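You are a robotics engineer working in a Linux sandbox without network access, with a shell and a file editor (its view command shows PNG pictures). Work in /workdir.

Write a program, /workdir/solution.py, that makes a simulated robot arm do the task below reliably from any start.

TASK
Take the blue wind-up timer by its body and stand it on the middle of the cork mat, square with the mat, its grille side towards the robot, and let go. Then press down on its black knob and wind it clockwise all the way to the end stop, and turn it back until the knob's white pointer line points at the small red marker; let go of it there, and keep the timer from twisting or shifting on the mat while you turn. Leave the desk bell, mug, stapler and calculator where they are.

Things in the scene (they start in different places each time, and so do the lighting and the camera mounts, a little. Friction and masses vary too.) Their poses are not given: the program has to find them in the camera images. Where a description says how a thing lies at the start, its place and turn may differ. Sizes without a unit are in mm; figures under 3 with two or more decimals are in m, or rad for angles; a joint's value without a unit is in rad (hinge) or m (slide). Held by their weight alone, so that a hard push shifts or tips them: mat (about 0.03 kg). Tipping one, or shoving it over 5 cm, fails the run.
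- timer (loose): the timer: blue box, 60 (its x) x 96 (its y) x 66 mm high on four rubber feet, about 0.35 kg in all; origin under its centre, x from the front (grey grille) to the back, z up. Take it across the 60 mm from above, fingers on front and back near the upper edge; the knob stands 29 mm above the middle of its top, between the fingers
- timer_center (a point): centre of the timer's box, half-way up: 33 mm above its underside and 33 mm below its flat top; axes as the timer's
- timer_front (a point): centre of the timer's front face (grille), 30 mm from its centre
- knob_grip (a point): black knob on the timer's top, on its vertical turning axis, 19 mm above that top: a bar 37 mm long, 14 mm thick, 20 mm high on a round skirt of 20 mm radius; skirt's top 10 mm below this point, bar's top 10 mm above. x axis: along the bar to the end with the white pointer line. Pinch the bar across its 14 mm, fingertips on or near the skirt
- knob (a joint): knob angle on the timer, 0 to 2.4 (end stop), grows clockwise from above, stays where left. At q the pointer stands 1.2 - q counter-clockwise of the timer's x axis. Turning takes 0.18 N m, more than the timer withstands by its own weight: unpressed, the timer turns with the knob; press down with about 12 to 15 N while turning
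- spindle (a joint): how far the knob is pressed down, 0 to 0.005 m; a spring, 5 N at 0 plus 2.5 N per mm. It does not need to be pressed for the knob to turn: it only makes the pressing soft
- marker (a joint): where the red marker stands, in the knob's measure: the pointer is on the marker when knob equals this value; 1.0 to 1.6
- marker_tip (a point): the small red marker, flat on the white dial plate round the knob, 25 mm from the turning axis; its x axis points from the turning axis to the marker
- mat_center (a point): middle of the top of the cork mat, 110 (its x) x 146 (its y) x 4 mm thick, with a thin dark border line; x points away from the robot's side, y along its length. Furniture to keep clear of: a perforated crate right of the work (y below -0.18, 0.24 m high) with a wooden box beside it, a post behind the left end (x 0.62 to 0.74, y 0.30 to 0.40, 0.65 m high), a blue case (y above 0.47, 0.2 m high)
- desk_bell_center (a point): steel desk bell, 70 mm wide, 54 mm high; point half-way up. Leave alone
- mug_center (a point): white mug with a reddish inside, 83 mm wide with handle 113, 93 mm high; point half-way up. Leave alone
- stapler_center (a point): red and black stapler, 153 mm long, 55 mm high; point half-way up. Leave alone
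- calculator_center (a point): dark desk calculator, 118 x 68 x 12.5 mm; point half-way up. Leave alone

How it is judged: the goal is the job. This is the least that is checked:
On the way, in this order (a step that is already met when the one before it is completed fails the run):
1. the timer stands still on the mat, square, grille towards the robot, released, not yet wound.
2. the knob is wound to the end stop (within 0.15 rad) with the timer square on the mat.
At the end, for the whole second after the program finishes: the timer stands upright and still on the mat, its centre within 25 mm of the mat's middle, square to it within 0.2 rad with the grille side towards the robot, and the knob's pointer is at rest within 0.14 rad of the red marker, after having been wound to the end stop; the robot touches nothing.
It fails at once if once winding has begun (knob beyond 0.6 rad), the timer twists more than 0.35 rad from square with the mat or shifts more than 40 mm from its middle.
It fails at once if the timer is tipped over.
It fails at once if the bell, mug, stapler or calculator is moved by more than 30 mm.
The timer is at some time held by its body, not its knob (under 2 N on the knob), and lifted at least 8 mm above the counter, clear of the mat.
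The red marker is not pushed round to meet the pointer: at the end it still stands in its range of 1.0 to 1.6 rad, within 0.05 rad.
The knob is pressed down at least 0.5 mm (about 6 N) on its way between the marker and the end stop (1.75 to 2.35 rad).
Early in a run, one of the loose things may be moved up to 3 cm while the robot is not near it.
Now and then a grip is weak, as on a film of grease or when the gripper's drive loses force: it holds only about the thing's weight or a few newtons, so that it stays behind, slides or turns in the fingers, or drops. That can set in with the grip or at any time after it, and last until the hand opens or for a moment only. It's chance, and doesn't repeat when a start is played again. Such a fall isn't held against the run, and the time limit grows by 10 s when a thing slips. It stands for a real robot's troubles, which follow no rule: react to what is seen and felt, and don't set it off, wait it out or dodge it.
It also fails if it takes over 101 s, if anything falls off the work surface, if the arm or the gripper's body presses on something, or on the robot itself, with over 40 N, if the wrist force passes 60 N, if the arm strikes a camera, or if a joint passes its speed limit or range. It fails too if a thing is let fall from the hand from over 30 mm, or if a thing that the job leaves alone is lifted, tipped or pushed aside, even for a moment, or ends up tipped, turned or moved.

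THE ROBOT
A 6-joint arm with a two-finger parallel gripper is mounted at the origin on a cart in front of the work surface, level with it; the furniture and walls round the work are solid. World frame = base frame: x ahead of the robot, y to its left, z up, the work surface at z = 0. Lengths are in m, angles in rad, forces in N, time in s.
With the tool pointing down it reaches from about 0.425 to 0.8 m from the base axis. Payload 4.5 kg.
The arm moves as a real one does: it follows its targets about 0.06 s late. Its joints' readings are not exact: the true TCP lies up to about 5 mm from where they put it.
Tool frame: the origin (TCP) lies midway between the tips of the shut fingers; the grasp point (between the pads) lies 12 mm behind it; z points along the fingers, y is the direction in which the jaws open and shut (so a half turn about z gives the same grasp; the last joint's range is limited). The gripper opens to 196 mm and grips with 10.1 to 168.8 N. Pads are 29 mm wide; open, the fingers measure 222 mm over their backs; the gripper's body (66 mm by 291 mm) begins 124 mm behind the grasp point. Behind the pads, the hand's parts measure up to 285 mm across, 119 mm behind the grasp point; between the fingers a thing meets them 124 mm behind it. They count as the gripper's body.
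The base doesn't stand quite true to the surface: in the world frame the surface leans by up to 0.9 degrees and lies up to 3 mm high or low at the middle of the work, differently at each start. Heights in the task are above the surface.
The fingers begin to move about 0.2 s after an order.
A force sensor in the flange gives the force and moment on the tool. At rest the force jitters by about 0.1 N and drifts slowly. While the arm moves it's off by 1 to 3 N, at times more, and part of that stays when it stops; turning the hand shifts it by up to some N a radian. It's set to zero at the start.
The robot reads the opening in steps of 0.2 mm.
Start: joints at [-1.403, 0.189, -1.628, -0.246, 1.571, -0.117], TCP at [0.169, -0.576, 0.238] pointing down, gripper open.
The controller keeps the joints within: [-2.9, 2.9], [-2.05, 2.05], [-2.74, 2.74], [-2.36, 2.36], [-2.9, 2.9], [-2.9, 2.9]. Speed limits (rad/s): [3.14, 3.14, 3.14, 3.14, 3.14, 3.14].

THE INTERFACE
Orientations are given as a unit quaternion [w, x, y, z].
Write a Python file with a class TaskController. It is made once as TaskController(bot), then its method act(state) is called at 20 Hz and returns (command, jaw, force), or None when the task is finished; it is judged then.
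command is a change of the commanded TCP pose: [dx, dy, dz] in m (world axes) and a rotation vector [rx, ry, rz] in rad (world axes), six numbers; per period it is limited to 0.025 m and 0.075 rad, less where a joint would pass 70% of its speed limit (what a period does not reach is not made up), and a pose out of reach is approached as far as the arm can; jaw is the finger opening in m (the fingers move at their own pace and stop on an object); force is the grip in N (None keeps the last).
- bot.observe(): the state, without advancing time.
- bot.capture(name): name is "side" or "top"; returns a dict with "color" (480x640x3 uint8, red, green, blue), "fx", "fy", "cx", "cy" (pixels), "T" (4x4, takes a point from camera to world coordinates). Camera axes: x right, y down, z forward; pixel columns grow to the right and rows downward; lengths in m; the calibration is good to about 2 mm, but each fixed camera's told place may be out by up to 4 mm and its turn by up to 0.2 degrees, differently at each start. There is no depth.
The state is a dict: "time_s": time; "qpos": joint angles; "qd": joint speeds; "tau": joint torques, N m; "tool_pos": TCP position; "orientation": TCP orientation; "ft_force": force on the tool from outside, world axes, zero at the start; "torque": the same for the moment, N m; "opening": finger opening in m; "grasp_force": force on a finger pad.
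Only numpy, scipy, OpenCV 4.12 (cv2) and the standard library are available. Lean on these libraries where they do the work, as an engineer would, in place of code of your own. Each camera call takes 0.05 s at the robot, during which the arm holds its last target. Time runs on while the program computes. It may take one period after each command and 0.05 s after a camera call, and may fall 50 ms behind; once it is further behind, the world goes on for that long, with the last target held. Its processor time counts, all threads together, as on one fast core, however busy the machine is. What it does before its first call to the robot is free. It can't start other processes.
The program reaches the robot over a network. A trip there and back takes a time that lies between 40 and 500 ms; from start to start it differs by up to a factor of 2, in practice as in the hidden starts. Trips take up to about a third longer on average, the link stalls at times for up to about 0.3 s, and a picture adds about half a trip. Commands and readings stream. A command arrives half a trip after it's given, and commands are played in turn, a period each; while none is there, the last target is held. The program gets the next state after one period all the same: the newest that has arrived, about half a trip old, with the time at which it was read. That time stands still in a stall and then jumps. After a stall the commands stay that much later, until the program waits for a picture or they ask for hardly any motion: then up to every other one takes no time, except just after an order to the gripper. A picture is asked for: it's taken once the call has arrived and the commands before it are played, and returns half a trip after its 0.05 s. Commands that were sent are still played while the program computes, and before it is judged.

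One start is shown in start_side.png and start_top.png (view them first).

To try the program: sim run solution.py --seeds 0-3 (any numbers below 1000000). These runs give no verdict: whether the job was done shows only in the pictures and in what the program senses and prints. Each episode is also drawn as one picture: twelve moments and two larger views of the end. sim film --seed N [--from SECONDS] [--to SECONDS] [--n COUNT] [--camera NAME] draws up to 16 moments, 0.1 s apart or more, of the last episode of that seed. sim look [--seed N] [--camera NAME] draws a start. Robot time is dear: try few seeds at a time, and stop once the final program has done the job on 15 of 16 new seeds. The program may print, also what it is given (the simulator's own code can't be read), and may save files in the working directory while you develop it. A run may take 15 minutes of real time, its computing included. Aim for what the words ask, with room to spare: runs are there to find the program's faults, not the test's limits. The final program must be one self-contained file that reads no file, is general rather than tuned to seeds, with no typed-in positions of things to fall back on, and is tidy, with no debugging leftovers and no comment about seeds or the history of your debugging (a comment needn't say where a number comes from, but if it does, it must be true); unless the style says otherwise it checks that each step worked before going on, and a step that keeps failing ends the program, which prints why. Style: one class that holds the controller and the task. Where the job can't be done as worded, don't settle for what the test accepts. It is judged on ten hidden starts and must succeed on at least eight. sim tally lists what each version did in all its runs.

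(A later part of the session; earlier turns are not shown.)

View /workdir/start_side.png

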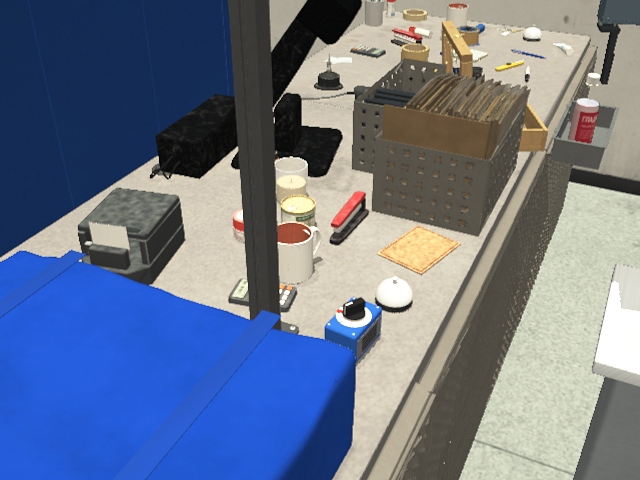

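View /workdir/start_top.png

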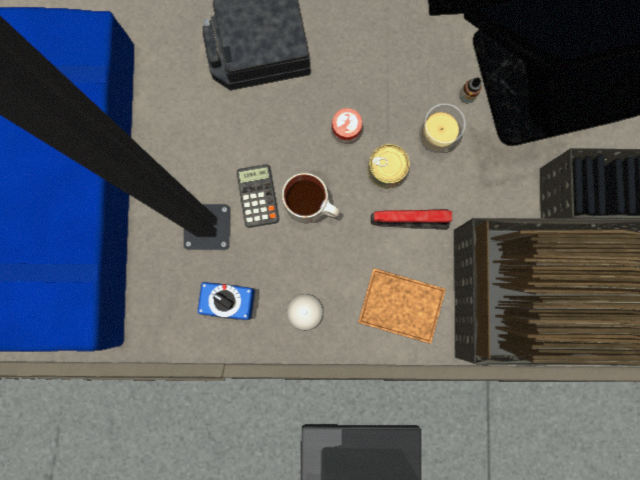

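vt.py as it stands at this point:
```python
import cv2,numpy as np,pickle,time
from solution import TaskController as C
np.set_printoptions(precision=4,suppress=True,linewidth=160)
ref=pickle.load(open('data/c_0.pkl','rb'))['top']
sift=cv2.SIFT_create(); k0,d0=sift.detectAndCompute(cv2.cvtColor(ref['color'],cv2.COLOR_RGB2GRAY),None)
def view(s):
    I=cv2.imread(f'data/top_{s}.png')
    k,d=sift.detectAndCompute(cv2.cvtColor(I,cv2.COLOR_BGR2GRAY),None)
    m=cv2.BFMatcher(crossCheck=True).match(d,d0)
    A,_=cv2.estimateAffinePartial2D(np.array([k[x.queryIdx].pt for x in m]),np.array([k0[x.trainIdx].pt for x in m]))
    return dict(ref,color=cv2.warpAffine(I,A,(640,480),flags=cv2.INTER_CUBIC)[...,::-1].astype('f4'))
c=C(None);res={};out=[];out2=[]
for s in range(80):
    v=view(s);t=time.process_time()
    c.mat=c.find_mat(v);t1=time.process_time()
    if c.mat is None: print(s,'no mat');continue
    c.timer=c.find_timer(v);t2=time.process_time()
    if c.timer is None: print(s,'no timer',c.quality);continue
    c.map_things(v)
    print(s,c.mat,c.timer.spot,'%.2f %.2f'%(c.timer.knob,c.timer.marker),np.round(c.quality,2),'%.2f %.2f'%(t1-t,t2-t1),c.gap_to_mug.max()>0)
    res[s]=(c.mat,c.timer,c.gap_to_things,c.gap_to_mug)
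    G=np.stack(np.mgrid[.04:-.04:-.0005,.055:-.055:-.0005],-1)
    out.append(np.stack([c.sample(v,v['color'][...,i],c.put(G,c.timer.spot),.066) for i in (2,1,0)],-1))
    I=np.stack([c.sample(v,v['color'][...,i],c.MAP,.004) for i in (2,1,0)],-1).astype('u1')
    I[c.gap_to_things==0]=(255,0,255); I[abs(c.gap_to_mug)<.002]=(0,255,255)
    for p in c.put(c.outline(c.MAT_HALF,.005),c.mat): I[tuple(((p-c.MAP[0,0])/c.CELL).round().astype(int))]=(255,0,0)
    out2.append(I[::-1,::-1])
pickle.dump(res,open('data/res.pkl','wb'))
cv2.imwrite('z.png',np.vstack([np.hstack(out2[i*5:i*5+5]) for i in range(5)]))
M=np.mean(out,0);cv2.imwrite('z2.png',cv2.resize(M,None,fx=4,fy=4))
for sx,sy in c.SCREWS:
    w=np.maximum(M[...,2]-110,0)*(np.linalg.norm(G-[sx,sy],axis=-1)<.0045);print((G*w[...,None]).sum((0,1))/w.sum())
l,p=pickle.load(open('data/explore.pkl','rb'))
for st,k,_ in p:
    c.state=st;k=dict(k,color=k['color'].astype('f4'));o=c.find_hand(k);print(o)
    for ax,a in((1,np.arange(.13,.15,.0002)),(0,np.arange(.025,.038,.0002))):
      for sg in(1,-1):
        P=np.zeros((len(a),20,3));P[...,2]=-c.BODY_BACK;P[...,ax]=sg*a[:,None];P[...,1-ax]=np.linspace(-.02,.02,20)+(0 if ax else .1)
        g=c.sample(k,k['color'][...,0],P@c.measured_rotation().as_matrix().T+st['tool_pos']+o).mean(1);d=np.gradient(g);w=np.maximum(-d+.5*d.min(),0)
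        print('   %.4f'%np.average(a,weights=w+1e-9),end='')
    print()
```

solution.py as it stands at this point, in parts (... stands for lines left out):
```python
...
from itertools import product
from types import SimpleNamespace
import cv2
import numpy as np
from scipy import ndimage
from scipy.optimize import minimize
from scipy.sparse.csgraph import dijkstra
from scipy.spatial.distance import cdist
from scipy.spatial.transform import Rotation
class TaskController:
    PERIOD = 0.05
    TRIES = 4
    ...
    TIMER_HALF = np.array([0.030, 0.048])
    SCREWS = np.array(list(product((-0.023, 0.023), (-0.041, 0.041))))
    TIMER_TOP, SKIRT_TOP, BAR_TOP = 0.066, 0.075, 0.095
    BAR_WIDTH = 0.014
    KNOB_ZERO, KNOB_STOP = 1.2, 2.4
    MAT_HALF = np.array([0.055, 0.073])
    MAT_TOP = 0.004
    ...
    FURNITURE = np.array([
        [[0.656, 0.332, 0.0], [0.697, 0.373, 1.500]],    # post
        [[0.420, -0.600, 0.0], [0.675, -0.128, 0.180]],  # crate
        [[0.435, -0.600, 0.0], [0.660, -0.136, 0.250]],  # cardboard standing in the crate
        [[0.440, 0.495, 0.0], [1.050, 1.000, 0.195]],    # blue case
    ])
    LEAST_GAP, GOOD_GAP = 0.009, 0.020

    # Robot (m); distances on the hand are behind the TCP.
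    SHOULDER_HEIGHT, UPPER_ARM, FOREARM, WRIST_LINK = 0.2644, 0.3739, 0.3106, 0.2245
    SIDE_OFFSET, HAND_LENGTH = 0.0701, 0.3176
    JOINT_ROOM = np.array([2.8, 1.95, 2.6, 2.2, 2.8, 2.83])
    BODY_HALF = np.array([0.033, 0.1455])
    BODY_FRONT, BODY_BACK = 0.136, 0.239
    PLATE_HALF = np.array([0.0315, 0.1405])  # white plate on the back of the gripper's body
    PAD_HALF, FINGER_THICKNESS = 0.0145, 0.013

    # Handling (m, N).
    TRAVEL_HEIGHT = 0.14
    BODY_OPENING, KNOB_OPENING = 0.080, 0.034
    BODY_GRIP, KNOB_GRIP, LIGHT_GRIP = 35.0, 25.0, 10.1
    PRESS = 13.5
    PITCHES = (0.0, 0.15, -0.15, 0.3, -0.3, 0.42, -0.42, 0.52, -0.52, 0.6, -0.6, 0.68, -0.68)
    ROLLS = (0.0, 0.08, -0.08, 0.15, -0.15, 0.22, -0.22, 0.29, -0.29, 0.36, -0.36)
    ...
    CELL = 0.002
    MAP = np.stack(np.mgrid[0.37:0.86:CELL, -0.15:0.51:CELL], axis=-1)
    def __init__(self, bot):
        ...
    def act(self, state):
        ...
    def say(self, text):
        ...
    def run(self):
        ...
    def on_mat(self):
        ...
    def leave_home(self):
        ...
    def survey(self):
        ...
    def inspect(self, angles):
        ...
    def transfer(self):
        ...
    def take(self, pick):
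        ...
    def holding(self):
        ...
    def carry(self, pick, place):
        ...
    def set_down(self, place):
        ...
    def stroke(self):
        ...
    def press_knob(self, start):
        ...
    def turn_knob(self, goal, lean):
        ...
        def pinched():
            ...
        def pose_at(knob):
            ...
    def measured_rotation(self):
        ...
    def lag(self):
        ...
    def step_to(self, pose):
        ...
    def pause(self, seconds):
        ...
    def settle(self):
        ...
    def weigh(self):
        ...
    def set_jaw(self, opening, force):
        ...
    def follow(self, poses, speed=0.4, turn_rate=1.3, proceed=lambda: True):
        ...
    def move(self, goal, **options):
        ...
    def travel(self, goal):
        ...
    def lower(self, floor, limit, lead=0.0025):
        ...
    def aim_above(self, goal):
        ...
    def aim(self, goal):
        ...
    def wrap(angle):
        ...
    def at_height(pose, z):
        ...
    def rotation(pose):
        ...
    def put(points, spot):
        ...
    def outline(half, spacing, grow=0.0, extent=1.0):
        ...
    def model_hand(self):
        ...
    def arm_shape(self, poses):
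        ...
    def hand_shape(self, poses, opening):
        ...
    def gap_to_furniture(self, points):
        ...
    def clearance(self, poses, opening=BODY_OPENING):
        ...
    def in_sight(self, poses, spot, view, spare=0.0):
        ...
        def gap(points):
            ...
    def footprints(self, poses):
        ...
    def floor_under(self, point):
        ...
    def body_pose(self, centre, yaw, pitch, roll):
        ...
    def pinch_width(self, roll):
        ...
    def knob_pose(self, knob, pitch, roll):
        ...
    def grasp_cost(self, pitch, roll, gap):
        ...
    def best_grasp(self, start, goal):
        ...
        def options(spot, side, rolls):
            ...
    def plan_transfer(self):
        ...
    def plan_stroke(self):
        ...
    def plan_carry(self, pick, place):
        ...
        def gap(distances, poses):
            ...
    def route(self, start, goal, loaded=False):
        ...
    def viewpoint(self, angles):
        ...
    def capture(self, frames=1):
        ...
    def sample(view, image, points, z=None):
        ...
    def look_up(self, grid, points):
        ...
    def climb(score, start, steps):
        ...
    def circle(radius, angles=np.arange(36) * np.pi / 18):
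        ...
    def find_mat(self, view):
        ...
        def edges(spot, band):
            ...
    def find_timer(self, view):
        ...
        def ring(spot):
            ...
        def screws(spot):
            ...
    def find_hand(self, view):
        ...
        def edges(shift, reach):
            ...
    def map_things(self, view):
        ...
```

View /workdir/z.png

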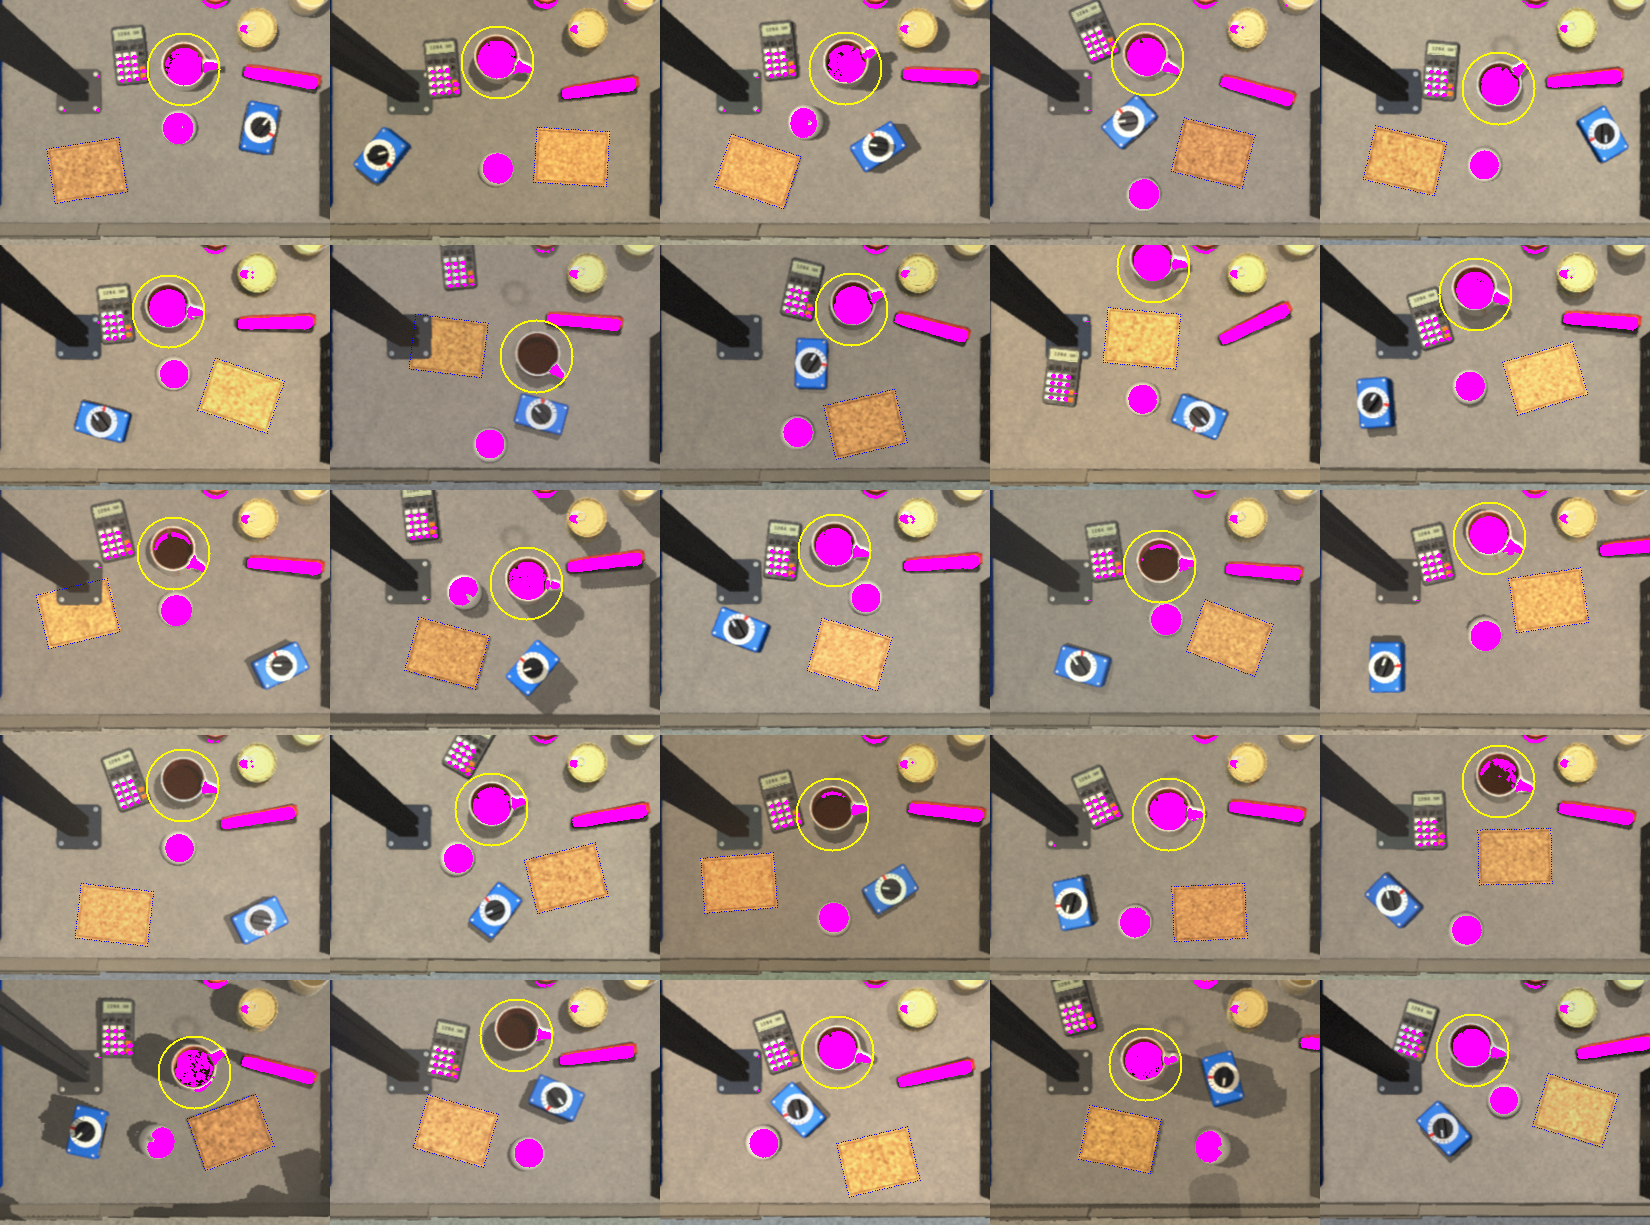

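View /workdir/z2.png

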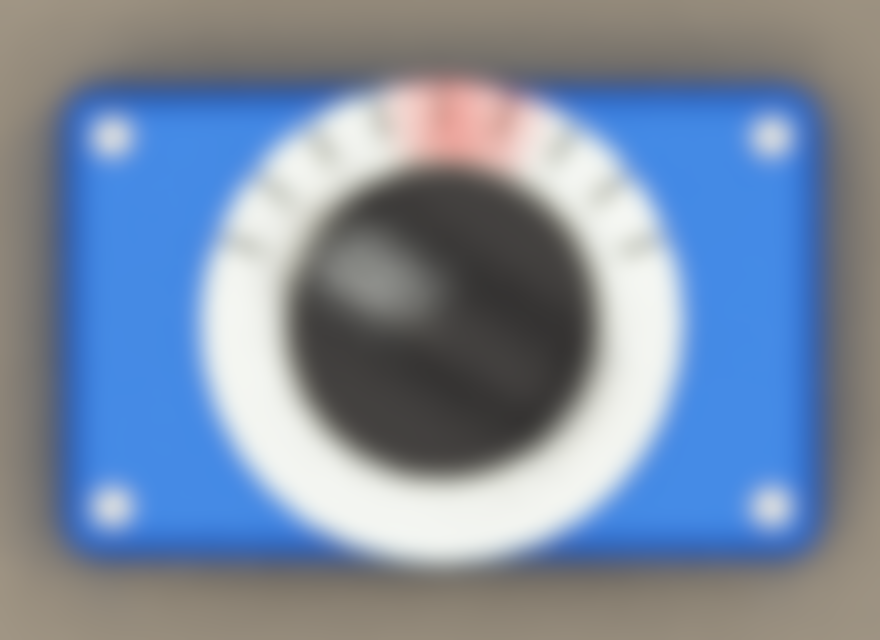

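```bash
cd /workdir; sed -i 's/0.136, 0.239/0.136, 0.263/; s/\[0.0315, 0.1405\]/[0.0308, 0.1374]/' solution.py; OMP_NUM_THREADS=1 python3 vt.py 2>/dev/null| tail -10
cat > pt.py <<'E'
import numpy as np,pickle,time,copy
from solution import TaskController as C
np.set_printoptions(precision=2,suppress=True,linewidth=200)
res=pickle.load(open('data/res.pkl','rb'))
for s,r in res.items():
    c=C(None);c.view=pickle.load(open('data/c_0.pkl','rb'))['top'];c.state={'opening':.08}
    c.mat,c.timer,c.gap_to_things,c.gap_to_mug=r;c.pose=np.array([.38,.15,.22,0,0,0]);o=f'{s} {c.mat}';t=time.process_time()
    def go(p):
        global o
        n=len(c.route(c.pose,p))-1;c.pose=p;o+=f' r{n}'
    try:
        while not c.on_mat():
            a,b=c.plan_transfer();o+=f' pick{a[3:]} {c.clearance([a,b])*100}'
            go(c.viewpoint(a[3:]));go(c.at_height(a,.14));k=c.plan_carry(a,b);o+=f' c{len(k)-1} z{k[0,2]:.2f}'
            c.timer.spot=np.r_[b[:2]+.012*np.sin(b[4])*np.array([np.cos(b[3]),np.sin(b[3])]),c.wrap(c.timer.spot[2]+b[3]-a[3])];c.pose=c.at_height(b,.14);go(c.viewpoint(b[3:]))
        while not c.wound or abs(c.timer.knob-c.timer.marker)>.01:
            l,g=c.plan_stroke();o+=f' |{l}{np.array(g)}';c.jaw=.034
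            go(c.at_height(c.knob_pose(c.timer.knob,*l),.14));c.state={'opening':.034}
            o+=' %.0fmm'%(1000*c.clearance([c.knob_pose(k,*l) for k in np.linspace(c.timer.knob,g[0],40)],.034).min())
            c.wound|=max(g)>=2.4;c.timer.knob=min(g[-1],2.4);c.pose=c.at_height(c.knob_pose(c.timer.knob,*l),.14);go(c.viewpoint(c.pose[3:]))
    except RuntimeError as e:o+=' FAIL '+str(e)
    print(o,'%.1fs'%(time.process_time()-t))
E
OMP_NUM_THREADS=1 timeout 900 python3 pt.py
```

```text
[-0.0026  0.0038  0.    ]
   0.1439   0.1374   0.0341   0.0313
[-0.0028  0.004   0.    ]
   0.1375   0.1375   0.0305   0.0309
[-0.0035  0.0041  0.    ]
   0.1374   0.1374   0.0309   0.0312
[-0.003   0.0037  0.    ]
   0.1374   0.1374   0.0303   0.0315
[-0.0025  0.0036  0.    ]
   0.1377   0.1376   0.0304   0.0311
0 [0.52 0.33 0.16] pick[-0.19  0.52 -0.36] [2.49 1.75] r1 r1 c3 z0.12 r1 |[-0.15  0.  ][2.4 1.6] r3 17mm r1 0.8s
1 [ 0.54  0.03 -0.06] pick[-0.67  0.15  0.22] [ 1.78 13.09] r1 r1 c3 z0.16 r1 |[ 0.   -0.08][2.4  1.33] r1 23mm r1 1.6s
2 [ 0.52  0.31 -0.31] pick[2.13 0.   0.  ] [9.71 2.76] r1 r1 c1 z0.12 r2 |[0.   0.22][2.4  1.29] r1 23mm r1 0.5s
3 [ 0.55  0.06 -0.24] pick[-0.83  0.3   0.  ] [2.52 6.95] r1 r1 c1 z0.16 r1 |[0. 0.][2.4  1.28] r1 50mm r1 0.5s
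4 [ 0.54  0.34 -0.23] pick[0.52 0.68 0.  ] [1.69 6.28] r1 r1 c3 z0.12 r1 |[-0.52  0.15][2.4  1.29] r2 16mm r1 1.1s
5 [ 0.56  0.03 -0.32] pick[1.31 0.   0.  ] [3.94 7.79] r1 r1 c2 z0.12 r1 |[ 0.   -0.08][2.4  1.13] r1 24mm r1 0.5s
6 [ 0.66  0.27 -0.12] pick[1.31 0.   0.  ] [14.66  2.03] r1 r1 c1 z0.16 r1 |[-0.6  0. ][1.36] r1 21mm r1 |[0.52 0.  ][2.4  1.36] r1 18mm r1 |[-0.6  0. ][1.06] r2 21mm r1 0.9s
7 [0.5  0.1  0.23] pick[-0.03 -0.15  0.  ] [ 1.92 14.9 ] r1 r1 c1 z0.16 r1 |[0. 0.][2.4  1.27] r1 85mm r1 0.5s
8 [ 0.67  0.21 -0.09] pick[1.18 0.   0.  ] [13.36  8.7 ] r1 r1 c2 z0.16 r1 |[0.   0.29][2.4  1.23] r1 20mm r1 0.5s
9 [0.59 0.06 0.29] pick[0.08 0.   0.29] [ 2.47 11.39] r1 r1 c2 z0.12 r1 |[0. 0.][2.4  1.43] r1 45mm r1 0.6s
10 [0.61 0.35 0.24] FAIL the furniture leaves the hand no room to bring the timer to the mat 0.4s
11 [ 0.53  0.27 -0.26] pick[2.44 0.   0.  ] [10.01  5.41] r1 r1 c1 z0.16 r2 |[0.   0.22][2.4  1.15] r2 17mm r1 0.3s
12 [ 0.53  0.13 -0.27] pick[ 1.2 -0.3  0. ] [ 2.29 12.92] r1 r1 c1 z0.12 r1 |[0. 0.][2.4  1.38] r1 89mm r1 0.4s
13 [ 0.56  0.03 -0.35] pick[1.29 0.   0.  ] [2.32 7.74] r1 r1 c2 z0.12 r1 |[0. 0.][2.4  1.01] r1 16mm r1 0.4s
14 [0.64 0.05 0.15] pick[0.   0.   0.22] [ 2.65 12.57] r1 r1 c2 z0.12 r1 |[0. 0.][2.4  1.09] r1 38mm r1 0.6s
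15 [ 0.5   0.28 -0.11] pick[-1.1  0.   0. ] [4.47 3.65] r1 r1 c1 z0.12 r1 |[-0.15  0.  ][2.4  1.23] r1 19mm r1 0.5s
16 [0.57 0.04 0.24] pick[2.48 0.   0.  ] [6.76 9.71] r1 r1 c1 z0.12 r1 |[0. 0.][2.4  1.47] r1 23mm r1 0.5s
17 [0.56 0.35 0.08] pick[2.12 0.52 0.  ] [9.72 1.5 ] r1 r1 c3 z0.12 r1 |[-0.3   0.08][2.4  1.25] FAIL the hand has no way round the furniture 1.3s
18 [0.5  0.07 0.05] pick[0.19 0.   0.08] [ 2.39 16.09] r1 r1 c2 z0.16 r1 |[0. 0.][2.4  1.22] r1 57mm r1 0.4s
19 [0.62 0.12 0.02] pick[ 0.8  -0.15  0.  ] [ 3.03 18.41] r1 r1 c1 z0.12 r1 |[0. 0.][2.4  1.27] r1 68mm r1 0.3s
20 [0.55 0.05 0.34] pick[2.93 0.   0.  ] [1.77 9.55] r1 r1 c3 z0.16 r1 |[0. 0.][2.4  1.28] r1 34mm r1 0.5s
21 [ 0.56  0.26 -0.27] pick[1.16 0.   0.  ] [11.57  6.56] r1 r1 c2 z0.16 r2 |[0.   0.29][2.4  1.46] r2 17mm r1 0.3s
22 [0.5  0.07 0.23] pick[0.74 0.   0.  ] [ 7.91 14.47] r1 r1 c1 z0.16 r1 |[0. 0.][2.4 1.5] r1 59mm r1 0.3s
23 [ 0.54  0.25 -0.2 ] pick[0.27 0.   0.  ] [2.45 7.14] r1 r1 c1 z0.16 r1 |[0.   0.22][2.4  1.51] r1 24mm r1 0.4s
24 [ 0.6  -0.   -0.29] pick[0.74 0.   0.  ] [8.22 6.62] r1 r1 c2 z0.12 r1 |[ 0.   -0.22][2.4  1.44] r1 16mm r1 0.3s
25 [0.51 0.19 0.2 ] pick[ 0.03  0.   -0.15] [2.65 8.53] r1 r1 c1 z0.12 r1 |[0. 0.][2.4  1.37] r1 56mm r1 0.3s
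26 [ 0.62  0.26 -0.24] pick[0.18 0.   0.  ] [5.69 4.43] r1 r1 c1 z0.16 r1 |[-0.52  0.  ][1.38] r2 24mm r1 |[0.68 0.  ][2.4  1.44] r1 21mm r1 0.5s
27 [ 0.52  0.02 -0.21] pick[-1.75  0.    0.  ] [2.99 8.42] r1 r1 c1 z0.12 r1 |[ 0.   -0.08][2.4  1.07] r1 16mm r1 0.3s
28 [0.59 0.36 0.3 ] pick[ 1.3 -0.3  0. ] [4.54 0.9 ] r1 r1 c3 z0.12 r1 |[-0.42  0.15][2.4  1.29] r1 22mm r1 0.8s
29 [ 0.51  0.28 -0.09] pick[1.29 0.   0.  ] [6.18 2.96] r1 r1 c3 z0.16 r2 |[-0.15  0.08][2.4  1.37] r1 19mm r1 0.8s
30 [ 0.52  0.3  -0.28] pick[0.49 0.   0.  ] [2.68 3.77] r1 r1 c2 z0.12 r2 |[0.   0.22][2.4  1.53] r2 19mm r1 0.5s
31 [ 0.56 -0.02 -0.23] pick[-1.69  0.15  0.  ] [2.34 6.12] r1 r1 c2 z0.16 r1 |[ 0.   -0.36][2.4  1.34] r1 22mm r1 0.6s
32 [0.55 0.02 0.12] pick[0.71 0.   0.  ] [11.19  9.6 ] r1 r1 c1 z0.12 r1 |[ 0.   -0.15][2.4 1.1] r1 25mm r1 0.5s
33 [ 0.62 -0.    0.02] pick[0.99 0.   0.  ] [2.09 8.99] r1 r1 c2 z0.12 r1 |[ 0.   -0.22][2.4  1.13] r1 16mm r1 0.6s
34 [0.53 0.31 0.28] pick[1.75 0.6  0.  ] [11.69  1.26] r1 r1 c2 z0.12 r1 |[-0.3  0. ][2.4 1. ] r3 25mm r1 0.7s
35 [0.55 0.02 0.28] pick[-0.76  0.    0.  ] [6.51 7.3 ] r1 r1 c1 z0.16 r1 |[ 0.   -0.15][2.4  1.57] r1 24mm r1 0.4s
36 [0.52 0.23 0.26] pick[0.6 0.  0. ] [9.19 3.23] r1 r1 c1 z0.16 r1 |[0. 0.][2.4  1.24] r1 20mm r1 0.5s
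37 [ 0.51  0.03 -0.31] pick[0.15 0.   0.  ] [14.93  8.47] r1 r1 c1 z0.12 r1 |[0. 0.][2.4  1.19] r1 19mm r1 0.5s
38 [ 0.56  0.28 -0.01] pick[ 1.72 -0.15  0.  ] [4.64 3.53] r1 r1 c3 z0.12 r1 |[-0.15  0.36][2.4  1.32] r1 16mm r1 0.9s
39 [ 0.61  0.08 -0.19] pick[-1.75  0.    0.08] [ 1.9  15.57] r1 r1 c4 z0.16 r1 |[0. 0.][2.4  1.48] r1 64mm r1 0.9s
40 [ 0.64  0.   -0.12] pick[ 0.46 -0.15  0.22] [1.77 7.72] r1 r1 c3 z0.16 r1 |[ 0.   -0.22][2.4  1.22] r1 22mm r1 1.3s
41 [0.49 0.38 0.07] pick[-0.49  0.15  0.  ] [5.42 1.69] r1 r1 c4 z0.16 r1 |[-0.15  0.  ][2.4  1.49] r2 16mm r1 1.6s
42 [0.51 0.32 0.19] pick[-1.34 -0.52  0.  ] [10.04  1.4 ] r1 r1 c3 z0.12 r1 |[-0.15  0.  ][2.4  1.29] r1 24mm r1 0.7s
43 [ 0.55  0.28 -0.16] pick[ 0.4   0.15 -0.08] [2.35 5.69] r1 r1 c3 z0.12 r1 |[0.   0.36][2.4  1.07] r1 24mm r1 1.1s
44 [ 0.52  0.22 -0.12] pick[ 0.78  0.3  -0.08] [1.95 2.  ] r1 r1 c2 z0.16 r2 |[0. 0.][2.4  1.59] r2 27mm r1 0.5s
45 [0.5  0.2  0.06] pick[-1.44  0.    0.  ] [8.86 8.89] r1 r1 c1 z0.12 r1 |[0. 0.][2.4  1.23] r1 53mm r1 0.5s
46 [0.56 0.29 0.19] pick[-1.43  0.3   0.15] [1.4  2.54] r1 r1 c2 z0.12 r1 |[-0.6  0. ][2.4  1.31] r2 24mm r1 0.7s
47 [0.6  0.38 0.24] FAIL the furniture leaves the hand no room to bring the timer to the mat 0.4s
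48 [0.57 0.26 0.02] pick[1.2 0.  0. ] [16.56  3.37] r1 r1 c2 z0.16 r2 |[0.   0.36][2.4  1.54] r1 16mm r1 0.5s
49 [0.6  0.3  0.27] FAIL the furniture leaves the hand no room to bring the timer to the mat 0.4s
50 [0.49 0.38 0.03] pick[0.23 0.   0.  ] [5.64 2.35] r1 r1 c2 z0.16 r1 |[0. 0.][2.4  1.27] r1 20mm r1 0.8s
51 [0.62 0.11 0.16] pick[0.36 0.   0.  ] [ 2.41 17.33] r1 r1 c2 z0.12 r1 |[0. 0.][2.4  1.07] r2 76mm r1 0.5s
52 [ 0.51  0.05 -0.34] pick[0.79 0.   0.  ] [10.    9.96] r1 r1 c2 z0.12 r1 |[0. 0.][2.4  1.45] r1 38mm r1 0.5s
53 [0.53 0.02 0.13] pick[0.78 0.   0.  ] [11.84  9.58] r1 r1 c1 z0.16 r1 |[ 0.   -0.15][2.4  1.31] r1 23mm r1 0.4s
54 [ 0.6   0.05 -0.26] pick[-1.28  0.    0.  ] [ 3.94 11.96] r1 r2 c1 z0.16 r1 |[0. 0.][2.4  1.57] r1 38mm r1 0.3s
55 [0.56 0.02 0.31] pick[ 3.04 -0.15  0.  ] [1.69 4.76] r1 r1 c2 z0.12 r1 |[ 0.   -0.15][2.4  1.36] r1 23mm r1 0.5s
56 [ 0.5   0.29 -0.1 ] pick[-1.46  0.    0.  ] [6.35 2.53] r1 r1 c3 z0.16 r1 |[-0.15  0.  ][2.4  1.24] r1 19mm r1 0.5s
57 [0.56 0.32 0.15] pick[ 1.52 -0.42  0.  ] [11.25  1.69] r1 r1 c1 z0.12 r1 |[-0.42  0.08][2.4  1.13] r1 22mm r1 0.4s
58 [ 0.53  0.   -0.25] pick[ 1.15 -0.3   0.  ] [2.17 9.97] r1 r1 c2 z0.12 r1 |[ 0.   -0.22][2.4 1.1] r1 20mm r1 0.4s
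59 [ 0.55 -0.    0.33] pick[-0.5   0.    0.22] [2.45 4.61] r1 r1 c2 z0.16 r1 |[ 0.   -0.29][2.4  1.03] r1 26mm r1 0.5s
60 [0.52 0.07 0.34] pick[-0.39  0.3   0.  ] [ 1.8 11.7] r1 r2 c2 z0.12 r1 |[0. 0.][2.4 1.6] r1 58mm r1 1.2s
61 [0.56 0.02 0.31] pick[1.46 0.   0.  ] [5.04 7.31] r1 r1 c2 z0.12 r1 |[ 0.   -0.08][2.4 1.3] r1 18mm r1 0.4s
62 [0.59 0.01 0.26] pick[1.28 0.   0.  ] [2.26 7.14] r1 r1 c3 z0.12 r1 |[ 0.   -0.15][2.4  1.36] r1 20mm r1 0.5s
63 [ 0.54  0.04 -0.15] pick[ 1.57 -0.15  0.  ] [3.   9.23] r1 r1 c1 z0.12 r1 |[0. 0.][2.4  1.59] r1 27mm r1 0.3s
64 [0.51 0.05 0.08] pick[-2.19  0.    0.  ] [10.4  13.53] r1 r1 c1 z0.16 r1 |[0. 0.][2.4  1.28] r1 35mm r1 0.3s
65 [ 0.59  0.01 -0.32] pick[-1.81  0.    0.  ] [2.59 7.24] r1 r1 c3 z0.16 r1 |[ 0.   -0.15][2.4  1.48] r1 19mm r1 0.5s
66 [ 0.6  -0.02 -0.04] pick[-1.73  0.    0.  ] [5.06 6.98] r1 r2 c2 z0.12 r1 |[ 0.   -0.36][2.4  1.39] r2 24mm r1 0.3s
67 [ 0.6   0.08 -0.11] pick[ 1.28 -0.15  0.  ] [ 2.87 16.86] r1 r1 c1 z0.16 r1 |[0. 0.][2.4  1.48] r1 66mm r1 0.4s
68 [0.56 0.31 0.01] pick[ 1.72 -0.3   0.  ] [5.31 2.77] r1 r1 c3 z0.16 r1 |[-0.6   0.15][2.4  1.13] r1 22mm r1 0.6s
69 [ 0.53  0.27 -0.04] pick[ 0.93  0.   -0.22] [1.95 3.92] r1 r1 c2 z0.16 r2 |[0.   0.22][2.4  1.28] r2 20mm r1 0.5s
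70 [ 0.61  0.22 -0.14] pick[-1.05  0.    0.  ] [3.89 7.82] r1 r1 c1 z0.16 r1 |[0.   0.36][2.4  1.55] r1 22mm r1 0.5s
71 [ 0.61  0.21 -0.21] pick[-0.47 -0.15  0.  ] [ 2.15 11.52] r1 r1 c1 z0.16 r1 |[0.   0.29][2.4  1.19] r1 24mm r1 0.5s
72 [ 0.56 -0.03 -0.32] pick[1.11 0.   0.  ] [5.3  2.49] r1 r1 c2 z0.12 r1 |[ 0.   -0.36][2.4  1.29] r1 18mm r1 0.4s
73 [ 0.61  0.01 -0.23] pick[ 2.51 -0.15 -0.22] [1.75 7.32] r1 r1 c3 z0.12 r1 |[ 0.   -0.15][2.4  1.05] r1 22mm r1 0.6s
74 [0.56 0.01 0.17] pick[ 1.77  0.   -0.22] [1.75 7.83] r1 r1 c2 z0.12 r1 |[ 0.   -0.22][2.4  1.12] r1 25mm r1 0.4s
75 [0.57 0.28 0.31] pick[1.72 0.42 0.  ] [5.83 2.92] r1 r1 c3 z0.12 r1 |[-0.6  0. ][2.4 1.6] r2 26mm r1 0.7s
76 [0.59 0.31 0.33] pick[ 1.89 -0.52  0.  ] [5.01 1.95] r1 r1 c1 z0.16 r1 |[-0.42  0.  ][2.4  1.27] r1 17mm r1 0.3s
77 [ 0.52  0.01 -0.29] pick[1.1 0.  0. ] [6.12 6.48] r1 r1 c3 z0.12 r1 |[ 0.   -0.15][2.4  1.05] r1 17mm r1 0.6s
78 [ 0.54  0.04 -0.13] pick[ 2.41 -0.42  0.  ] [2.75 3.44] r1 r1 c1 z0.16 r1 |[0. 0.][2.4  1.54] r1 27mm r1 0.3s
79 [ 0.5   0.01 -0.09] pick[1.56 0.3  0.  ] [ 2.35 11.81] FAIL the hand has no way round the furniture 0.2s
```

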